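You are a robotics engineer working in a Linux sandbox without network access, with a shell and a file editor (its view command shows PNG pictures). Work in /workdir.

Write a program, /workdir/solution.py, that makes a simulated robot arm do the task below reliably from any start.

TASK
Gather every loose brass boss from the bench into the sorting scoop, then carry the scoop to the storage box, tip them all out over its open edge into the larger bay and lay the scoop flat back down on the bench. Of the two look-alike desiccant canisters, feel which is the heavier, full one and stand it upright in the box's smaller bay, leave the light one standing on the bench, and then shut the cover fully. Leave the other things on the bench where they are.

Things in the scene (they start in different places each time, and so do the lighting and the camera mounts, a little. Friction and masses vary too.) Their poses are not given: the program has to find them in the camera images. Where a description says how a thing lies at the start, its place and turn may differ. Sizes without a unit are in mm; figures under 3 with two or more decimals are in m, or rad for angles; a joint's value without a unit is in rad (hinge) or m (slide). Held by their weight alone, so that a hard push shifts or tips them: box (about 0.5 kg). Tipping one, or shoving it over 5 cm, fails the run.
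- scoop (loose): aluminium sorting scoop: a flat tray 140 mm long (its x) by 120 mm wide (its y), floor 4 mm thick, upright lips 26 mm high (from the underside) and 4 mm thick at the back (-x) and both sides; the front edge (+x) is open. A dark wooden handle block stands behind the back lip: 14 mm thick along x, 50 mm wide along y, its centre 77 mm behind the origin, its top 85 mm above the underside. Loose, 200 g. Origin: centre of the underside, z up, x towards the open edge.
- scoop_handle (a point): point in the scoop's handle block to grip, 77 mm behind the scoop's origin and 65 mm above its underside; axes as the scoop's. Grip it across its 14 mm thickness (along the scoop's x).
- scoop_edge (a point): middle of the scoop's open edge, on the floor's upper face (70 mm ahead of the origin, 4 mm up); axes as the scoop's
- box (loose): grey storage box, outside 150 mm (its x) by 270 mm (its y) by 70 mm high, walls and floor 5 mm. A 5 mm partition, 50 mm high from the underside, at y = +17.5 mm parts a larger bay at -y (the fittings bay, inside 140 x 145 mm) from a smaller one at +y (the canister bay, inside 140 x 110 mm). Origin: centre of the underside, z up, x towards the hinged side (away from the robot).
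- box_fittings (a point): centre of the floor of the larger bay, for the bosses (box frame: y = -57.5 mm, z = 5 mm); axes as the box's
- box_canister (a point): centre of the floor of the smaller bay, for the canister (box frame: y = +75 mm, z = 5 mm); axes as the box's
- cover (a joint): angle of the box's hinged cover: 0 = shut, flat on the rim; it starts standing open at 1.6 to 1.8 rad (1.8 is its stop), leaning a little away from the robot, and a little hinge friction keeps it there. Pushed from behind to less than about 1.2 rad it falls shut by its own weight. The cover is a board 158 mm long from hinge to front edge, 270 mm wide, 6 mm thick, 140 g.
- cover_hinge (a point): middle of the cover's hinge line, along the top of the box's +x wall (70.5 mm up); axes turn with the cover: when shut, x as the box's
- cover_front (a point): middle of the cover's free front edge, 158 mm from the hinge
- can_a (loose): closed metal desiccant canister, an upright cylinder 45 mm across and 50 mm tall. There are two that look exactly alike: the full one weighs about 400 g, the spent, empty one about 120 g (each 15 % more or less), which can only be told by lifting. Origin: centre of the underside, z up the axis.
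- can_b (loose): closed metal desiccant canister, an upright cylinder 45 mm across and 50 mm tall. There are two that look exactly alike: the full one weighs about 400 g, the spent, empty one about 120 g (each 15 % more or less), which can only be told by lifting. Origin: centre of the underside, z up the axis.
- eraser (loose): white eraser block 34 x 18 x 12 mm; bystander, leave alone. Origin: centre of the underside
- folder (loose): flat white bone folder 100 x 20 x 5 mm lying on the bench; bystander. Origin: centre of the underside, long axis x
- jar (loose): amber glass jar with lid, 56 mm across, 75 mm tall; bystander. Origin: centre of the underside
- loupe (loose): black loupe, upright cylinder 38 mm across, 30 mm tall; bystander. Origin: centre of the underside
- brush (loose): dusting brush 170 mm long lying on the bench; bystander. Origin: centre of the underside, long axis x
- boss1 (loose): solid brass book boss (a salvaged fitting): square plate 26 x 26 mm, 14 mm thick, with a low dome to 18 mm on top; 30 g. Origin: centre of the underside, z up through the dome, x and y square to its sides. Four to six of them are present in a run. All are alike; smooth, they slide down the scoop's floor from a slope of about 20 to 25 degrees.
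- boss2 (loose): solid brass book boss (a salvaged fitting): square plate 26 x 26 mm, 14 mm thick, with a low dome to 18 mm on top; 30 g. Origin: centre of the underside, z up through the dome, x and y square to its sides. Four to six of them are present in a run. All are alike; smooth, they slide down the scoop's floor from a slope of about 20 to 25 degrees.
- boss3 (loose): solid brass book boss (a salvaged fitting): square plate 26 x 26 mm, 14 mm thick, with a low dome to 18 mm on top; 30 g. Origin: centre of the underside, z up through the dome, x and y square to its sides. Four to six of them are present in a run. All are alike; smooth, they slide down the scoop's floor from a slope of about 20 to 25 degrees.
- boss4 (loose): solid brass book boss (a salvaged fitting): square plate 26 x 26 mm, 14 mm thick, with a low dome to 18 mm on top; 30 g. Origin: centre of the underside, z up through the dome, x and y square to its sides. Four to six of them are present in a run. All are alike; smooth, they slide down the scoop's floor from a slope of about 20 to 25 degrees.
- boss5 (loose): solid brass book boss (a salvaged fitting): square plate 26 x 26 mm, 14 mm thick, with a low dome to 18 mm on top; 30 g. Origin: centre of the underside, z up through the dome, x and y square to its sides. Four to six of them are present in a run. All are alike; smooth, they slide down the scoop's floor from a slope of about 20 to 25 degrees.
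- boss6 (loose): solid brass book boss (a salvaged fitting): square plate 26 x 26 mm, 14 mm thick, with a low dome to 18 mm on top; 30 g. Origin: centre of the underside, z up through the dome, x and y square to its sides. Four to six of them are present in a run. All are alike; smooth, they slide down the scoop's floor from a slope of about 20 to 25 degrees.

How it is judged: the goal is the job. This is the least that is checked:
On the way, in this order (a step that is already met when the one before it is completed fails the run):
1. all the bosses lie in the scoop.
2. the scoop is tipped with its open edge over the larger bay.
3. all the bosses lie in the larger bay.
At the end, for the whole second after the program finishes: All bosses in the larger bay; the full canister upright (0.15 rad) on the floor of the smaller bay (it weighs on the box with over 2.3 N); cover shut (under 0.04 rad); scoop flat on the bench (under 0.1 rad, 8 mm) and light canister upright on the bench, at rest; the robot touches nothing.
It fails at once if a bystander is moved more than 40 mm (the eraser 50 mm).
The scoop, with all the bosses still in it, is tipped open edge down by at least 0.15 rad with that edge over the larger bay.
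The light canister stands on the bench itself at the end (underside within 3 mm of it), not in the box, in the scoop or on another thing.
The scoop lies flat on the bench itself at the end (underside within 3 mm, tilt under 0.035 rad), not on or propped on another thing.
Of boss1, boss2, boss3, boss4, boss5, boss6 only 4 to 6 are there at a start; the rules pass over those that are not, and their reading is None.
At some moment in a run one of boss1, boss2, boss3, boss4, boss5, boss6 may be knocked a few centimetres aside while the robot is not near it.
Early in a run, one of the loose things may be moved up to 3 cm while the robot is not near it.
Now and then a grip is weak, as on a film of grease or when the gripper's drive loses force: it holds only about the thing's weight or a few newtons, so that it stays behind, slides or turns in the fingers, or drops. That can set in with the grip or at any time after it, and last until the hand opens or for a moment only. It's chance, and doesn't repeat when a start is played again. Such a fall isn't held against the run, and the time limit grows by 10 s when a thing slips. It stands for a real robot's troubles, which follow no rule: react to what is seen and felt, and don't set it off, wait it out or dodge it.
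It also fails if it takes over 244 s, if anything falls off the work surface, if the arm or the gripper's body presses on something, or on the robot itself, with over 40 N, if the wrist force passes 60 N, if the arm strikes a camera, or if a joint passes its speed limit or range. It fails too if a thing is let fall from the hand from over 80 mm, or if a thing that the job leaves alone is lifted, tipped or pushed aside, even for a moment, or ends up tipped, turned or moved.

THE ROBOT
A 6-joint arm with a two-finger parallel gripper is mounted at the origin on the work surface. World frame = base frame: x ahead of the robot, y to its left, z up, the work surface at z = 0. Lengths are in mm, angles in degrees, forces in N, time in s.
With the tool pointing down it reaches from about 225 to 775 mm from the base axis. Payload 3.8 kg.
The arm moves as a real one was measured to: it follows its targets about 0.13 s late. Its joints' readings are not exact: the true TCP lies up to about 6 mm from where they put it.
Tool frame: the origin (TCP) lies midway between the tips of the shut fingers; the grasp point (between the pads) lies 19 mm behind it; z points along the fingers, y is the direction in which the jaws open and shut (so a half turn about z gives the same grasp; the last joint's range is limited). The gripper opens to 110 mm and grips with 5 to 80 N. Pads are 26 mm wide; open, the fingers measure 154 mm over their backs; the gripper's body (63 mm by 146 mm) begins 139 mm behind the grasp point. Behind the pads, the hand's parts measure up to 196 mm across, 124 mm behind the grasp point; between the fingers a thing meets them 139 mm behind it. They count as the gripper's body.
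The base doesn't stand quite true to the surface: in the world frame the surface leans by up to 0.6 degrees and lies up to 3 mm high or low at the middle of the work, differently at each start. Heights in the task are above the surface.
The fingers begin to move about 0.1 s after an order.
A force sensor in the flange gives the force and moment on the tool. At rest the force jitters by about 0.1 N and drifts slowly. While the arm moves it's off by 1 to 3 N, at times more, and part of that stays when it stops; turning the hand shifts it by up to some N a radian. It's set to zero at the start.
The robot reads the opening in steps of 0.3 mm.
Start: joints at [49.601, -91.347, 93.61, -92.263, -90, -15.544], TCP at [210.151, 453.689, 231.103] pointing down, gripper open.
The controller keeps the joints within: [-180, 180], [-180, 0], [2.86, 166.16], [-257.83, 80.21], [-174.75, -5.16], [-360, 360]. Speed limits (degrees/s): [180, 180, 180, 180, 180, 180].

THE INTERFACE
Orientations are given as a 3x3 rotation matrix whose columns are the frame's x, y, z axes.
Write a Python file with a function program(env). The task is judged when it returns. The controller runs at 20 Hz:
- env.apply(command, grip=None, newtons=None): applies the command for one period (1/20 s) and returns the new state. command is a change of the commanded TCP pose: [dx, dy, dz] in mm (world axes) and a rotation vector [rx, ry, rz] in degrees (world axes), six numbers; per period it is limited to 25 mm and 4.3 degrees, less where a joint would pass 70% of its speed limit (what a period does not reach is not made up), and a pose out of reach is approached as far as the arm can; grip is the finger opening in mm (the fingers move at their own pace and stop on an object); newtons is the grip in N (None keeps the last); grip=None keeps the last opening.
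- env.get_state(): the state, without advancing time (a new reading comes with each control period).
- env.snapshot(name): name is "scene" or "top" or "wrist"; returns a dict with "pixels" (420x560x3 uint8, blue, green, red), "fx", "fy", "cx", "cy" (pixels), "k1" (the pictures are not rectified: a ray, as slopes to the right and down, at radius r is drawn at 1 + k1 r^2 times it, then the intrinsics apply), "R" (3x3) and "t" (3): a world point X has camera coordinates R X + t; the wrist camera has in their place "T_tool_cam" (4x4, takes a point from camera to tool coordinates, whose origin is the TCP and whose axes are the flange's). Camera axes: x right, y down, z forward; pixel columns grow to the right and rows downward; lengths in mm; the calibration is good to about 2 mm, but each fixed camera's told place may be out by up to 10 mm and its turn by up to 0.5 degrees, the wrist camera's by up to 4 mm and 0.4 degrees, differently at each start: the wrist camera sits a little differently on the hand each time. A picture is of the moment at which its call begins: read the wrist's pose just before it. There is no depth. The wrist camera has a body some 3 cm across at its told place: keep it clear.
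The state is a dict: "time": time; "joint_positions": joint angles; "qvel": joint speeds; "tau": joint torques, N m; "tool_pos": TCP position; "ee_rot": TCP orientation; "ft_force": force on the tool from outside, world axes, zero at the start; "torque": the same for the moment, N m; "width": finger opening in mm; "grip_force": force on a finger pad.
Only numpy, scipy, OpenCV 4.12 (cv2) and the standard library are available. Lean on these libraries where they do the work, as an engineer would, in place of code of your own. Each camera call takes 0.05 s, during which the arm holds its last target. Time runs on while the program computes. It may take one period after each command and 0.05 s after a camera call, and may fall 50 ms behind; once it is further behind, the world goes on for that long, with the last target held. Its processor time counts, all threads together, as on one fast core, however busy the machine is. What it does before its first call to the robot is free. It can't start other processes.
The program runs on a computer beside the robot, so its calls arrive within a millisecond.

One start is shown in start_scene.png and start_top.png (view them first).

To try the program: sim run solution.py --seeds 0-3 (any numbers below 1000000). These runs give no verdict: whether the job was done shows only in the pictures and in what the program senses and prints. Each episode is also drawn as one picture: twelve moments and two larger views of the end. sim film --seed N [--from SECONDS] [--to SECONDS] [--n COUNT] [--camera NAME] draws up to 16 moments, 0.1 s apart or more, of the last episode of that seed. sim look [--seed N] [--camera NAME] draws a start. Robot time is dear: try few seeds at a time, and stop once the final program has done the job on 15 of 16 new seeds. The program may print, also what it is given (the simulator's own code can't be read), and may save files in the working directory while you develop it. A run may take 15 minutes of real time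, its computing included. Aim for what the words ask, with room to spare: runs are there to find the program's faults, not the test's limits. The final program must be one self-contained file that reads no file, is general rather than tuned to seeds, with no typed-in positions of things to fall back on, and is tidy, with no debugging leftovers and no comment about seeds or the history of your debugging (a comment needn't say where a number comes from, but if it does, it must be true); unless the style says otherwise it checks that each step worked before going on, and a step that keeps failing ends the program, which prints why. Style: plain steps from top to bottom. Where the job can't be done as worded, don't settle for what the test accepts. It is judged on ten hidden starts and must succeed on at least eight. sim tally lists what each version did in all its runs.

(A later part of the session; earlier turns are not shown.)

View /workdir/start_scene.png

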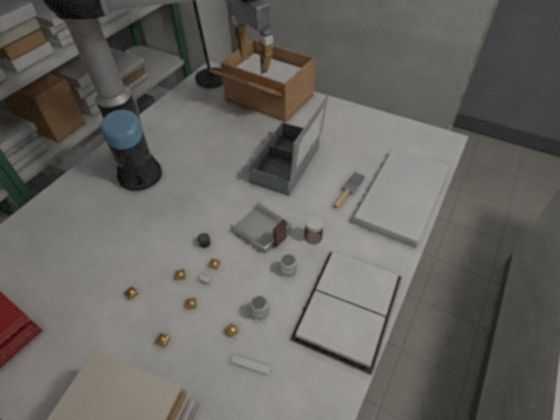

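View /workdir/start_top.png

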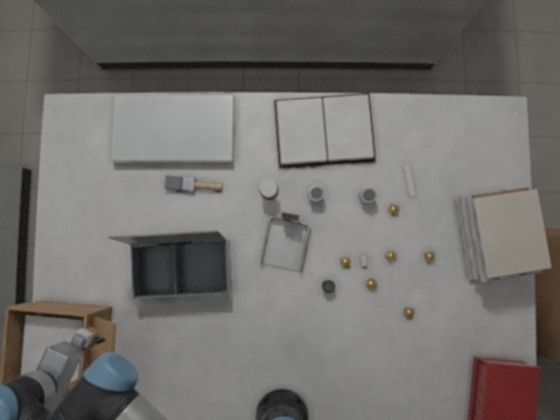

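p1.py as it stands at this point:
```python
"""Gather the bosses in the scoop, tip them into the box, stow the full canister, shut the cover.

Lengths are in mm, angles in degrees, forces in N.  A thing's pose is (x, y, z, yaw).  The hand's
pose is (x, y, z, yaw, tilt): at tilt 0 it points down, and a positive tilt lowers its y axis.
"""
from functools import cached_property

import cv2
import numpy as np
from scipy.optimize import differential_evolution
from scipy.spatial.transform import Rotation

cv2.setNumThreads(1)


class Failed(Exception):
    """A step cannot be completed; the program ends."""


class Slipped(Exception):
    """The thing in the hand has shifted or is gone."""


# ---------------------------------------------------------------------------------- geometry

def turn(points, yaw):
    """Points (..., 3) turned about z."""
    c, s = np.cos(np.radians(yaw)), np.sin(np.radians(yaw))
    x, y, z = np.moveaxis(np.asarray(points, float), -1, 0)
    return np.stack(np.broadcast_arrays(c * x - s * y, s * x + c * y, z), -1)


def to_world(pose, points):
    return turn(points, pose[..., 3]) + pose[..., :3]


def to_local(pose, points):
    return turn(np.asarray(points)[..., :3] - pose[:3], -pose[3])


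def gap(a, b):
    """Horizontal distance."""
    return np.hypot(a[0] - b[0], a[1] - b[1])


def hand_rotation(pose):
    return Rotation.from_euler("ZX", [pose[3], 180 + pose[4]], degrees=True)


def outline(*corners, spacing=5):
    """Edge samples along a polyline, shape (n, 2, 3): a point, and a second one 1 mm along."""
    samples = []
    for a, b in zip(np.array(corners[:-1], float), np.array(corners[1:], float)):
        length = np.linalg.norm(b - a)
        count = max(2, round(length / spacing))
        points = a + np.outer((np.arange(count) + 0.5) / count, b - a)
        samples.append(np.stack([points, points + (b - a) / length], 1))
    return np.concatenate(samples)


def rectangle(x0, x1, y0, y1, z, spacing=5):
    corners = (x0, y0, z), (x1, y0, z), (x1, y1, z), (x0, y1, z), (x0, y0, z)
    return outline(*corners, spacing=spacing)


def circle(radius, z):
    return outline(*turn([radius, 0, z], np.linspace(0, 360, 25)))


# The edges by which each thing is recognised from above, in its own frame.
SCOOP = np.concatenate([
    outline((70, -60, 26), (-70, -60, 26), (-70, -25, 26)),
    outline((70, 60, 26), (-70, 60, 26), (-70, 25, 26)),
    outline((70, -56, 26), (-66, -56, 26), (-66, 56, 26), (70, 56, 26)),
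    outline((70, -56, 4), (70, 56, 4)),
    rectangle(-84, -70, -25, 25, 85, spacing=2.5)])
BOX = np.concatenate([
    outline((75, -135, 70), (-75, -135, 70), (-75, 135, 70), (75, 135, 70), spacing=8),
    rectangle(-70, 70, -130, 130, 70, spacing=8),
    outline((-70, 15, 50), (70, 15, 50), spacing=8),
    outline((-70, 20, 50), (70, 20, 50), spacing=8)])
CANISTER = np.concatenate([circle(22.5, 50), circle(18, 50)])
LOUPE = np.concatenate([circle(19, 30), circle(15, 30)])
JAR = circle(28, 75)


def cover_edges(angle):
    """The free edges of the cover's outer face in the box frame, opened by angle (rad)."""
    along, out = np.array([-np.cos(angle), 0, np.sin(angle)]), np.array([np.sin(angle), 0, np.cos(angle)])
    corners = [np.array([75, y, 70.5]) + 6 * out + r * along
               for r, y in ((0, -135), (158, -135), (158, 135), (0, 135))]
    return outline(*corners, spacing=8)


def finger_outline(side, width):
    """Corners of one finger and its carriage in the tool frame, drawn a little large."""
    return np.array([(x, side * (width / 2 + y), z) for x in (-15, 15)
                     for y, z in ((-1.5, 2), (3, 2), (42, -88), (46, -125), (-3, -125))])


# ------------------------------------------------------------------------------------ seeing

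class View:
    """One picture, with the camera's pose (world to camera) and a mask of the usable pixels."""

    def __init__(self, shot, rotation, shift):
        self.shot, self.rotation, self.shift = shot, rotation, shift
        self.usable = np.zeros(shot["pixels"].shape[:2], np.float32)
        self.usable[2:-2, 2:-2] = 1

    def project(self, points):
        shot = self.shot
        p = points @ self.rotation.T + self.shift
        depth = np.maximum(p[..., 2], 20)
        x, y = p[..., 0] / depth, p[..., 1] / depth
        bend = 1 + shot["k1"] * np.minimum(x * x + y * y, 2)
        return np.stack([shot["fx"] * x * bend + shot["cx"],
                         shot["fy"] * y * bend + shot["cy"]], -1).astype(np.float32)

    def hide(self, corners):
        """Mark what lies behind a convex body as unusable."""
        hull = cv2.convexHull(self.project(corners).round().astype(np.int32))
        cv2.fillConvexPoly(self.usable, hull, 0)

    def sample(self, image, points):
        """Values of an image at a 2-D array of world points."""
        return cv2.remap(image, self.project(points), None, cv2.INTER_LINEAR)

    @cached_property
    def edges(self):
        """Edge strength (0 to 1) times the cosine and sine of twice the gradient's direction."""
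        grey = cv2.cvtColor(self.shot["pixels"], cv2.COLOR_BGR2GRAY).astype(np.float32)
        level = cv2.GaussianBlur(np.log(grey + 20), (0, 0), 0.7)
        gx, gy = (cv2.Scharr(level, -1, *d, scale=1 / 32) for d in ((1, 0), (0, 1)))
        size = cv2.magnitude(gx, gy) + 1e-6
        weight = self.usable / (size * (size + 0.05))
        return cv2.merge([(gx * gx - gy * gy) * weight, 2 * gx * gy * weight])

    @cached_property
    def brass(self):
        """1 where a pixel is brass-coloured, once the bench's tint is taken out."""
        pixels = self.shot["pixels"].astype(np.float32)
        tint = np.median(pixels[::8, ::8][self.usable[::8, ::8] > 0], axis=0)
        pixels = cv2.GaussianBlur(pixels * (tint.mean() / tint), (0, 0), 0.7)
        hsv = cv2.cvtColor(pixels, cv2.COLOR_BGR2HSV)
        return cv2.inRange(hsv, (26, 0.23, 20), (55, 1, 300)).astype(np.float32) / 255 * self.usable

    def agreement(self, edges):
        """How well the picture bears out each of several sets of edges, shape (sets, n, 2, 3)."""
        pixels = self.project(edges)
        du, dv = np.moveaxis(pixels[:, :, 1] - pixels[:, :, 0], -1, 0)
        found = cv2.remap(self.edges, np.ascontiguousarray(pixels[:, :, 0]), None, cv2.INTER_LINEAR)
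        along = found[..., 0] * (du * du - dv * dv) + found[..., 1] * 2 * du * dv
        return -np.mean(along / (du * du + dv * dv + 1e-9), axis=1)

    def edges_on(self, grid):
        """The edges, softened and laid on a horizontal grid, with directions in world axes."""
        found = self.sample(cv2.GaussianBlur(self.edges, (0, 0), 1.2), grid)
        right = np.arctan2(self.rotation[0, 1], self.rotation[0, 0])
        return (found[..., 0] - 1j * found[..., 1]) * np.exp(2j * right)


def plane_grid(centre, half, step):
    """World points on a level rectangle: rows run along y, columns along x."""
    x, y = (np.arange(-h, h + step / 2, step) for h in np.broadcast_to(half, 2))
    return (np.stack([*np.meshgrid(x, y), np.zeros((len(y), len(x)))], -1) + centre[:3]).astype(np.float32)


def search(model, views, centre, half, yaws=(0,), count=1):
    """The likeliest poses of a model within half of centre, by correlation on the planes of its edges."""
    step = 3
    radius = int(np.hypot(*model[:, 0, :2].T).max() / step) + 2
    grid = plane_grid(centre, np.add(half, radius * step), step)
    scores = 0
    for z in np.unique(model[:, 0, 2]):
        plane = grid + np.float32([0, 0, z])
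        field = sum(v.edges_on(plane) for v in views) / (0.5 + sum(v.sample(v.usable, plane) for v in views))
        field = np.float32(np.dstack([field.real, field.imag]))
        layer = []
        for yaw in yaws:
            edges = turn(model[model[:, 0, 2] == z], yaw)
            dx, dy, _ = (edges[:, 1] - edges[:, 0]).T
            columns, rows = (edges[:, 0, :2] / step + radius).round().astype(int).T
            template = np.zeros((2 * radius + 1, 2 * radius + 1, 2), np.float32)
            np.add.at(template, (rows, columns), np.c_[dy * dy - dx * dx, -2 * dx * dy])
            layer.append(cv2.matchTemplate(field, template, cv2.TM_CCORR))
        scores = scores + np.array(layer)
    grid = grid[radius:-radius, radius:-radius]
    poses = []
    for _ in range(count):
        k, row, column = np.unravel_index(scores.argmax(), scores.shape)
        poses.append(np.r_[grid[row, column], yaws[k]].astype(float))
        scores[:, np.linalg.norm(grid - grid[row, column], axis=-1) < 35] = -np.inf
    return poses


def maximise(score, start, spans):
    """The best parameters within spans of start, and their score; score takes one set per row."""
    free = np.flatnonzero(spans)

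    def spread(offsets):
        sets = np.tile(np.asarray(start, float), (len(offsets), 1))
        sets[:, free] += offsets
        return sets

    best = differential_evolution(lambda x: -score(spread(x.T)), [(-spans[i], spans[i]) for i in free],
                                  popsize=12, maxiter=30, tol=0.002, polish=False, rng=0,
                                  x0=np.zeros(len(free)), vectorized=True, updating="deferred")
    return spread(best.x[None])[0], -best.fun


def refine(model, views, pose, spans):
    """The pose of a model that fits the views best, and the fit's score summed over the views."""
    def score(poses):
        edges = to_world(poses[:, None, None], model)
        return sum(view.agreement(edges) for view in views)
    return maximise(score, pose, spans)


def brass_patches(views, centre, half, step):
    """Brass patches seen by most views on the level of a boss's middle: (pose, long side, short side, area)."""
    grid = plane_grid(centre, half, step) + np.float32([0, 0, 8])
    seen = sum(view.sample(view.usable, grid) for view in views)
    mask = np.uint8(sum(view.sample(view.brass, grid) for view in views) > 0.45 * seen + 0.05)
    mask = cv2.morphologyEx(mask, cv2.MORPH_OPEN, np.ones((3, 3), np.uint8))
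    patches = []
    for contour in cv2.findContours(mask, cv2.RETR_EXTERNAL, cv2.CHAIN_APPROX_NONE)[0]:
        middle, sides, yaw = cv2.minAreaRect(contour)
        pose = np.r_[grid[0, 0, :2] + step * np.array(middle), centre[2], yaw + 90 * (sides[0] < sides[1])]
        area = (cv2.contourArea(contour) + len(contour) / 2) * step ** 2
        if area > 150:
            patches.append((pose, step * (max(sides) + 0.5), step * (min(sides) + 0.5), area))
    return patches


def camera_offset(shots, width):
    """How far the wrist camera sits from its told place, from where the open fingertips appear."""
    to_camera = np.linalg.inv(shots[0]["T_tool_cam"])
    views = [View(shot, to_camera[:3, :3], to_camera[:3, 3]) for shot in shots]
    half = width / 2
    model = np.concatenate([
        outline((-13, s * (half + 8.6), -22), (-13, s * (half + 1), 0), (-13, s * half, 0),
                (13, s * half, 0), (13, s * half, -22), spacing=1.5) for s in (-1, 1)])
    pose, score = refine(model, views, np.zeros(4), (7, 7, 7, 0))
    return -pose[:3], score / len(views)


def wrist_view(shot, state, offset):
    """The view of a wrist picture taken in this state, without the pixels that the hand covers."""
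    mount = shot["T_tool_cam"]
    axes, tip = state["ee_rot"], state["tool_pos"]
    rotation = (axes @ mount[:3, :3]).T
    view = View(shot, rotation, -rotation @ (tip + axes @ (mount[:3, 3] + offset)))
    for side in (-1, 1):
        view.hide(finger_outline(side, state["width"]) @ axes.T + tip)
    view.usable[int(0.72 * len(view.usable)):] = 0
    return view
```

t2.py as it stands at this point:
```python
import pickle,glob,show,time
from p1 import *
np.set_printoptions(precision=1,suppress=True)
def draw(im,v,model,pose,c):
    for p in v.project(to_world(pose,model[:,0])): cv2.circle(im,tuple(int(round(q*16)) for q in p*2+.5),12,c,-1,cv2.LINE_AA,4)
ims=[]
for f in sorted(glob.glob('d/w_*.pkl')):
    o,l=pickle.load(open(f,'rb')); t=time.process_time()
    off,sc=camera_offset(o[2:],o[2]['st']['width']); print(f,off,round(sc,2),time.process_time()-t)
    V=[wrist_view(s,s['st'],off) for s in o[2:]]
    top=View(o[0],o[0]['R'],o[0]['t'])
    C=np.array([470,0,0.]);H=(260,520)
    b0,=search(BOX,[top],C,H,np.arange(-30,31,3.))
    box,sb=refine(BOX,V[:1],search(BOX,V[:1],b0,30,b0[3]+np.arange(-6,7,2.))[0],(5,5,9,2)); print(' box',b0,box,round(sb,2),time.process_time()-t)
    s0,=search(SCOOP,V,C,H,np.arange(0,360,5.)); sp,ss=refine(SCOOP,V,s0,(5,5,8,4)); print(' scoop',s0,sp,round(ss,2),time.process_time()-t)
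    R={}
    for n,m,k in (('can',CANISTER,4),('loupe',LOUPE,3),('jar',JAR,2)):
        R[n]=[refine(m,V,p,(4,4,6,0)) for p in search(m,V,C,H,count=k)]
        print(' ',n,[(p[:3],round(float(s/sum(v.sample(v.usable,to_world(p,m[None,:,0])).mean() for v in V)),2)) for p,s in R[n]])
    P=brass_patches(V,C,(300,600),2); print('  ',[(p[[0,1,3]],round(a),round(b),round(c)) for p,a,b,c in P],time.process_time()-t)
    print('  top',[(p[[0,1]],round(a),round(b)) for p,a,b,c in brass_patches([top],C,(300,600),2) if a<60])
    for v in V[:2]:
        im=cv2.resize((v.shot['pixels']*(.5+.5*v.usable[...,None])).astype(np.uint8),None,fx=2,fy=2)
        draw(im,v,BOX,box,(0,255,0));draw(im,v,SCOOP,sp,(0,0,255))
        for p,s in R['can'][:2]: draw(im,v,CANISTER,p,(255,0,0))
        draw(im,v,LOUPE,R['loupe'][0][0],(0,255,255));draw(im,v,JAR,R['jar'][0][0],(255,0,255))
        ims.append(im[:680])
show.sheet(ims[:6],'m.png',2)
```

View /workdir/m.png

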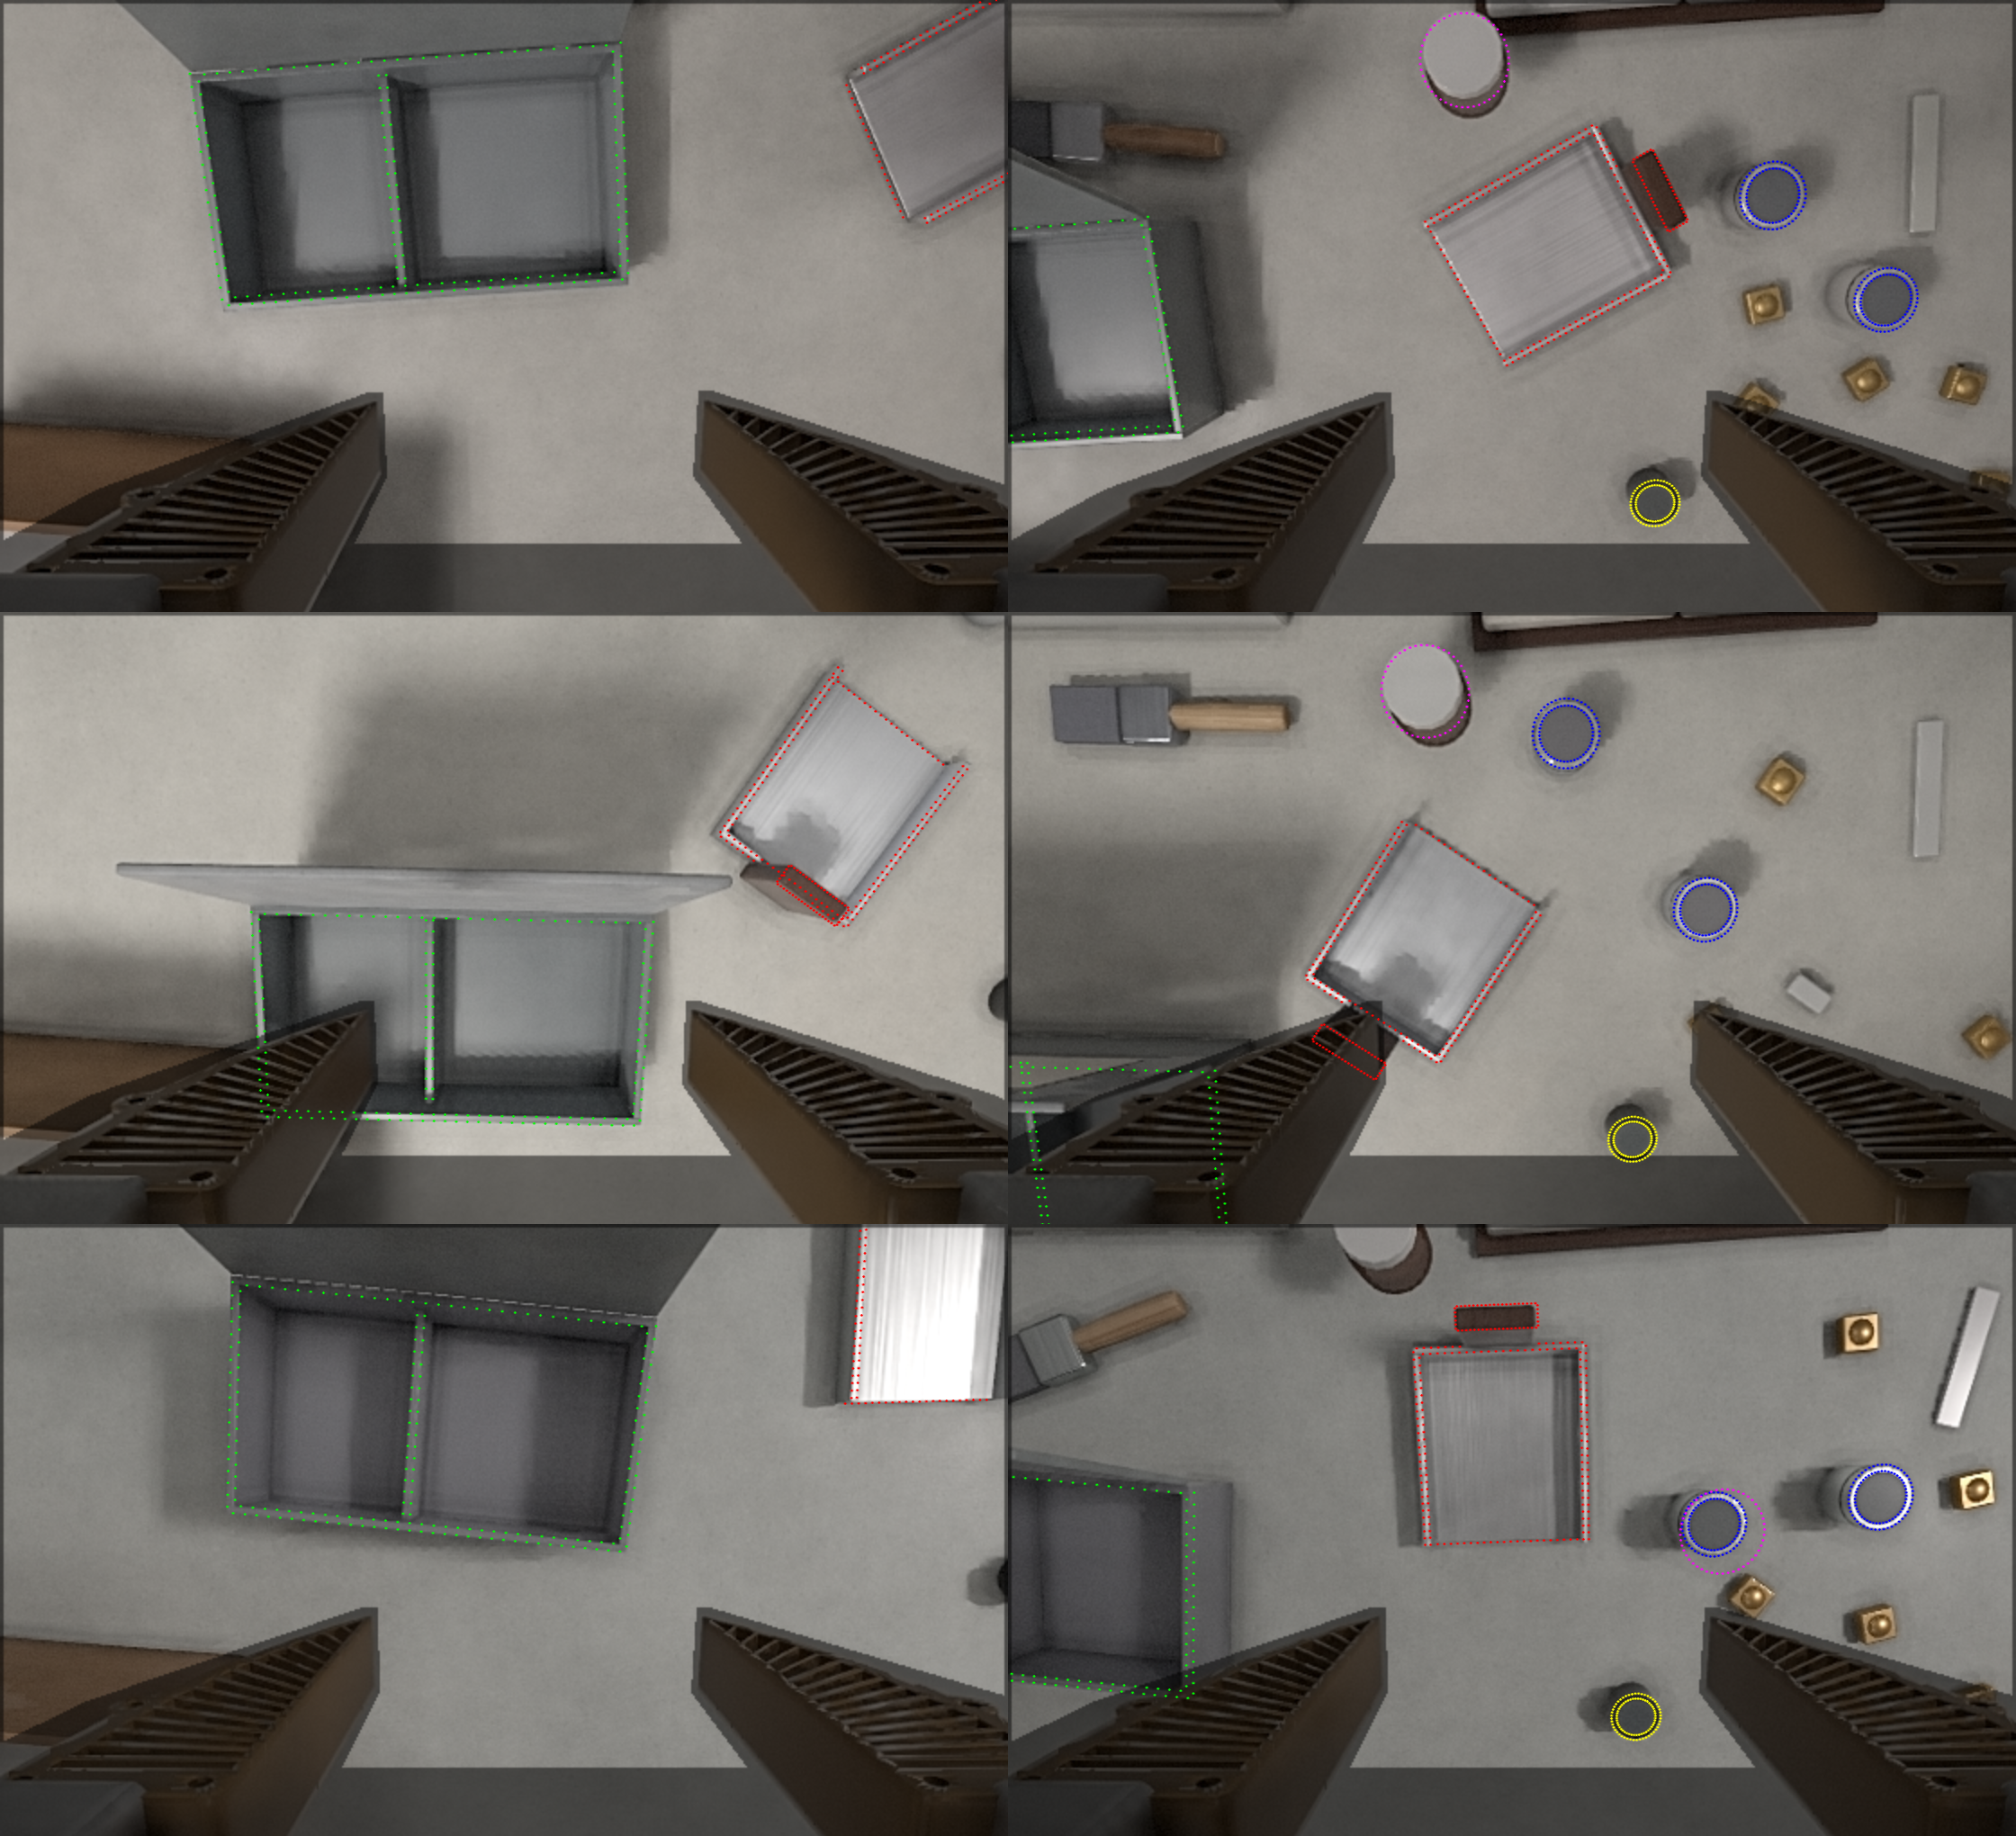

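```bash
cd /workdir; python3 - <<'E'
s=open('p1.py').read()
s=s.replace("""    outline((75, -135, 70), (-75, -135, 70), (-75, 135, 70), (75, 135, 70), spacing=8),
""","""    rectangle(-75, 75, -135, 135, 70, spacing=8),
""")
s=s.replace("JAR = circle(28, 75)\n","JAR = circle(26, 75)\nBOSS = rectangle(-13, 13, -13, 13, 14, spacing=2.5)\n")
s=s.replace('''        """1 where a pixel is brass-coloured, once the bench's tint is taken out."""''','''        """The hue of each yellowish pixel, once the bench's tint is taken out; 0 elsewhere."""''')
s=s.replace("return cv2.inRange(hsv, (26, 0.23, 20), (55, 1, 300)).astype(np.float32) / 255 * self.usable","return hsv[..., 0] * (cv2.inRange(hsv, (22, 0.23, 20), (55, 1, 300)) > 0) * self.usable")
a=s.index("def brass_patches"); b=s.index("def camera_offset")
s=s[:a]+'''def find_bosses(views, centre, half, step=1):
    """Poses of the bosses that most of the views show within half of centre."""
    grid = plane_grid(centre, half, step) + np.float32([0, 0, 8])
    seen = sum(view.sample(view.usable, grid) for view in views)
    votes = sum(view.sample(np.sign(view.hues), grid) for view in views)
    hue = sum(view.sample(view.hues, grid) for view in views) / (votes + 1e-6)
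    mask = np.uint8(votes > 0.45 * seen + 0.05)
    mask = cv2.morphologyEx(mask, cv2.MORPH_CLOSE, np.ones((3, 3), np.uint8))
    _, labels, stats, _ = cv2.connectedComponentsWithStats(mask)
    bosses = []
    for label in np.flatnonzero(stats[:, cv2.CC_STAT_AREA] * step ** 2 > 350)[1:]:
        patch = labels == label
        points = np.ascontiguousarray(grid[patch][:, :2])
        short, long = sorted(cv2.minAreaRect(points)[1])
        wood = np.median(hue[patch]) < 30.5 or short < 13 or (long > 42 and short < 24)
        count = max(1, round(len(points) * step ** 2 / 780))
        if wood or count > 6:
            continue
        parts = kmeans2(points, count, minit="++", rng=0)[1]
        for part in np.unique(parts):
            middle, _, yaw = cv2.minAreaRect(points[parts == part])
            bosses.append(np.r_[middle, centre[2], yaw])
    return bosses


'''+s[b:]
s=s.replace("def brass(self)","def hues(self)").replace("from scipy.optimize","from scipy.cluster.vq import kmeans2\nfrom scipy.optimize")
open('p1.py','w').write(s)
s=open('t2.py').read()
s=s.replace("P=brass_patches(V,C,(300,600),2); print('  ',[(p[[0,1,3]],round(a),round(b),round(c)) for p,a,b,c in P],time.process_time()-t)","print('  ',np.array(find_bosses(V,C,(300,600),2))[:,:2].round().tolist())")
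s=s.replace("print('  top',[(p[[0,1]],round(a),round(b)) for p,a,b,c in brass_patches([top],C,(300,600),2) if a<60])","print('  top',np.array(find_bosses([top],C,(300,600),2))[:,:2].round().tolist())")
s=s.replace("    for v in V[:2]:","""    for nm,z,p in (('can',50,R['can'][0][0]),('jar',75,R['jar'][0][0])):
        rr=np.arange(14,31,1.); print('   ',nm,[int(100*sum(v.agreement(to_world(p,circle(r,z))[None])[0] for v in V)) for r in rr])
    for v in V[:1]:""").replace("ims.append(im[:680])","ims.append(im[:600,100:850])").replace("ims[:6],'m.png',2","ims[:9],'m.png',3")
open('t2.py','w').write(s)
E
python3 t2.py | grep -v -E "loupe|scoop|  can \[\("
```

View /workdir/m.png

```text
d/w_0.pkl [-2.   1.2  2.3] 0.6 0.09749230599999992
 box [507. 359.   0.   3.] [500.2 351.    2.6   3.7] 0.6 0.5111953419999999
  jar [(array([680.3,  14. ,   4.7]), 0.51), (array([ 524.7, -272.4,   -1.1]), 0.23)]
   [[371.0, -402.0], [457.0, -370.0], [461.0, -292.0], [441.0, -206.0], [520.0, -207.0]]
  top [[382.0, -399.0], [469.0, -365.0], [473.0, -285.0], [451.0, -199.0], [530.0, -200.0]]
    can [25, 31, 50, 114, 153, 137, 81, 101, 107, 77, 42, 29, 22, 20, 16, 9, 7]
    jar [0, 0, 0, 0, 1, 3, 8, 17, 33, 52, 73, 85, 82, 52, 25, 16, 15]
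d/w_10.pkl [-1.7 -2.3 -0.5] 0.54 0.07856369099999982
 box [351. 335.   0.   0.] [350.7 326.7   2.8  -1.4] 0.53 0.4442449119999998
  jar [(array([669.3,  36.8,   1.7]), 0.54), (array([ 528.7, -155.9,   -6. ]), 0.23)]
   [[423.0, -400.0], [319.0, -310.0], [380.0, -296.0], [620.0, -218.0], [433.0, -175.0]]
  top [[430.0, -390.0], [324.0, -302.0], [386.0, -288.0], [624.0, -206.0], [437.0, -167.0]]
    can [28, 47, 83, 124, 167, 159, 120, 80, 90, 88, 72, 60, 50, 38, 37, 33, 22]
    jar [0, 0, 0, 0, 0, 2, 5, 12, 30, 49, 66, 79, 74, 49, 25, 20, 20]
d/w_12.pkl [ 1.5 -0.3  4.2] 0.61 0.08575962599999976
 box [489. 353.   0.  -6.] [489.7 336.7  -5.4  -5.6] 0.51 0.46721356000000025
  jar [(array([695.8,  57. ,  -6. ]), 0.65), (array([ 523.4, -156.5,   -1.4]), 0.26)]
   [[376.0, -390.0], [547.0, -365.0], [442.0, -300.0], [659.0, -267.0], [464.0, -201.0]]
  top [[384.0, -376.0], [553.0, -349.0], [448.0, -285.0], [663.0, -250.0], [469.0, -187.0]]
    can [36, 59, 85, 140, 177, 162, 132, 128, 125, 111, 87, 73, 73, 57, 44, 41, 29]
    jar [4, 7, 7, 4, 4, 7, 11, 18, 27, 30, 32, 38, 43, 32, 15, 3, 1]
d/w_13.pkl [0.5 2.5 3.2] 0.67 0.07947480099999993
 box [507. 395.   0.  -6.] [496.4 379.   -0.1  -6.7] 0.62 0.43087470100000047
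  jar [(array([659.2,  63.6,  -5.9]), 0.46), (array([658.1,  26.5,  -2.8]), 0.37)]
   [[511.0, -402.0], [390.0, -385.0], [424.0, -217.0], [500.0, -144.0]]
  top [[531.0, -388.0], [409.0, -370.0], [442.0, -204.0], [517.0, -127.0]]
    can [47, 54, 71, 124, 162, 135, 107, 115, 127, 102, 78, 61, 55, 45, 36, 29, 33]
    jar [6, 3, 2, 5, 7, 11, 14, 18, 24, 25, 31, 43, 45, 32, 12, 3, 0]
d/w_15.pkl [ 0.2 -3.5  3.7] 0.61 0.07264397600000017
 box [531. 356.   0.   0.] [530.  343.2  -2.3   0.2] 0.6 0.4174478309999987
  jar [(array([695.5,  28.9,  -6. ]), 0.44), (array([ 602.7, -304.5,   -6. ]), 0.29)]
   [[432.0, -424.0], [485.0, -369.0], [330.0, -301.0], [438.0, -258.0]]
  top [[442.0, -417.0], [497.0, -360.0], [338.0, -294.0], [447.0, -251.0]]
    can [42, 51, 66, 128, 157, 128, 96, 123, 105, 60, 44, 38, 26, 18, 15, 14, 18]
    jar [3, 6, 12, 23, 30, 28, 24, 17, 15, 18, 27, 41, 48, 41, 27, 17, 11]
d/w_18.pkl [-2.   0.8  4. ] 0.65 0.061148306999999846
 box [546. 302.   0.  -6.] [542.9 290.9   0.7  -5.7] 0.48 0.4090838339999987
  jar [(array([645.6, -30.4,  -4.7]), 0.2), (array([662.9, 234. ,  -5.3]), 0.23)]
   [[547.0, -390.0], [441.0, -351.0], [334.0, -296.0], [477.0, -215.0], [458.0, -150.0]]
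  top [[558.0, -374.0], [453.0, -336.0], [346.0, -284.0], [485.0, -201.0], [465.0, -137.0]]
    can [9, 17, 24, 77, 125, 118, 80, 51, 59, 59, 38, 26, 25, 25, 20, 21, 25]
    jar [26, 33, 22, 10, 13, 17, 17, 23, 27, 24, 31, 36, 40, 30, 23, 21, 21]
d/w_21.pkl [1.5 0.7 2.5] 0.67 0.076068719000002
 box [411. 380.   0.  -3.] [403.4 361.5  -3.4  -4. ] 0.49 0.4230717659999996
  jar [(array([717.2,  50.7,  -5.5]), 0.73), (array([634.2, 270. ,  -5.3]), 0.3)]
   [[507.0, -415.0], [573.0, -358.0], [482.0, -336.0], [406.0, -133.0]]
  top [[523.0, -400.0], [588.0, -340.0], [496.0, -319.0], [420.0, -116.0]]
    can [22, 35, 75, 136, 193, 199, 155, 101, 100, 107, 91, 75, 59, 54, 47, 36, 35]
    jar [2, -1, 0, 0, -2, -2, 0, 6, 17, 21, 16, 29, 34, 25, 7, -1, -5]
d/w_24.pkl [ 3.6 -2.8  0.2] 0.63 0.07348280599999768
 box [411. 314.   0.  -3.] [431.6 299.3   2.3  -2.3] 0.61 0.4161228899999969
  jar [(array([ 516.9, -203.8,   -0.7]), 0.25), (array([700.4,  37.6,   1.3]), 0.57)]
   [[547.0, -453.0], [294.0, -368.0], [454.0, -293.0], [573.0, -285.0]]
  top [[548.0, -432.0], [296.0, -354.0], [454.0, -274.0], [570.0, -264.0]]
    can [29, 42, 69, 129, 179, 175, 122, 98, 110, 105, 80, 64, 54, 48, 49, 43, 29]
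    jar [23, 27, 32, 29, 24, 28, 30, 29, 39, 45, 47, 61, 69, 58, 47, 39, 37]
d/w_26.pkl [-2.9 -0.9  2.1] 0.65 0.07244338599999978
 box [495. 356.   0.   3.] [503.4 345.5  -3.9   3.3] 0.61 0.4406846590000022
  jar [(array([684.7,  43.7,  -2.3]), 0.48), (array([ 560.5, -164.4,   -5.9]), 0.21)]
   [[413.0, -416.0], [461.0, -371.0], [526.0, -279.0], [459.0, -256.0], [434.0, -123.0]]
  top [[409.0, -406.0], [457.0, -358.0], [520.0, -267.0], [453.0, -247.0], [426.0, -113.0]]
    can [22, 31, 61, 103, 135, 114, 78, 52, 58, 63, 51, 29, 27, 25, 18, 19, 17]
    jar [0, 0, 0, 0, 0, 1, 5, 8, 18, 34, 47, 58, 62, 48, 30, 21, 16]
d/w_28.pkl [ 2.4 -1.1 -0.4] 0.56 0.0801477119999987
 box [405. 203.   0.  -6.] [407.  189.2   4.1  -6.8] 0.48 0.45436626999999774
  jar [(array([560.5, 167.5,  -3.3]), 0.45), (array([ 635.1, -155.6,   -5.9]), 0.24)]
   [[401.0, -481.0], [486.0, -394.0], [515.0, -312.0], [473.0, -241.0], [441.0, -143.0]]
  top [[411.0, -469.0], [490.0, -378.0], [518.0, -294.0], [474.0, -226.0], [440.0, -128.0]]
    can [26, 37, 48, 106, 149, 130, 92, 91, 97, 77, 61, 43, 34, 29, 17, 14, 16]
    jar [0, 0, 1, 2, 4, 8, 21, 40, 53, 49, 51, 71, 90, 81, 51, 25, 18]
```

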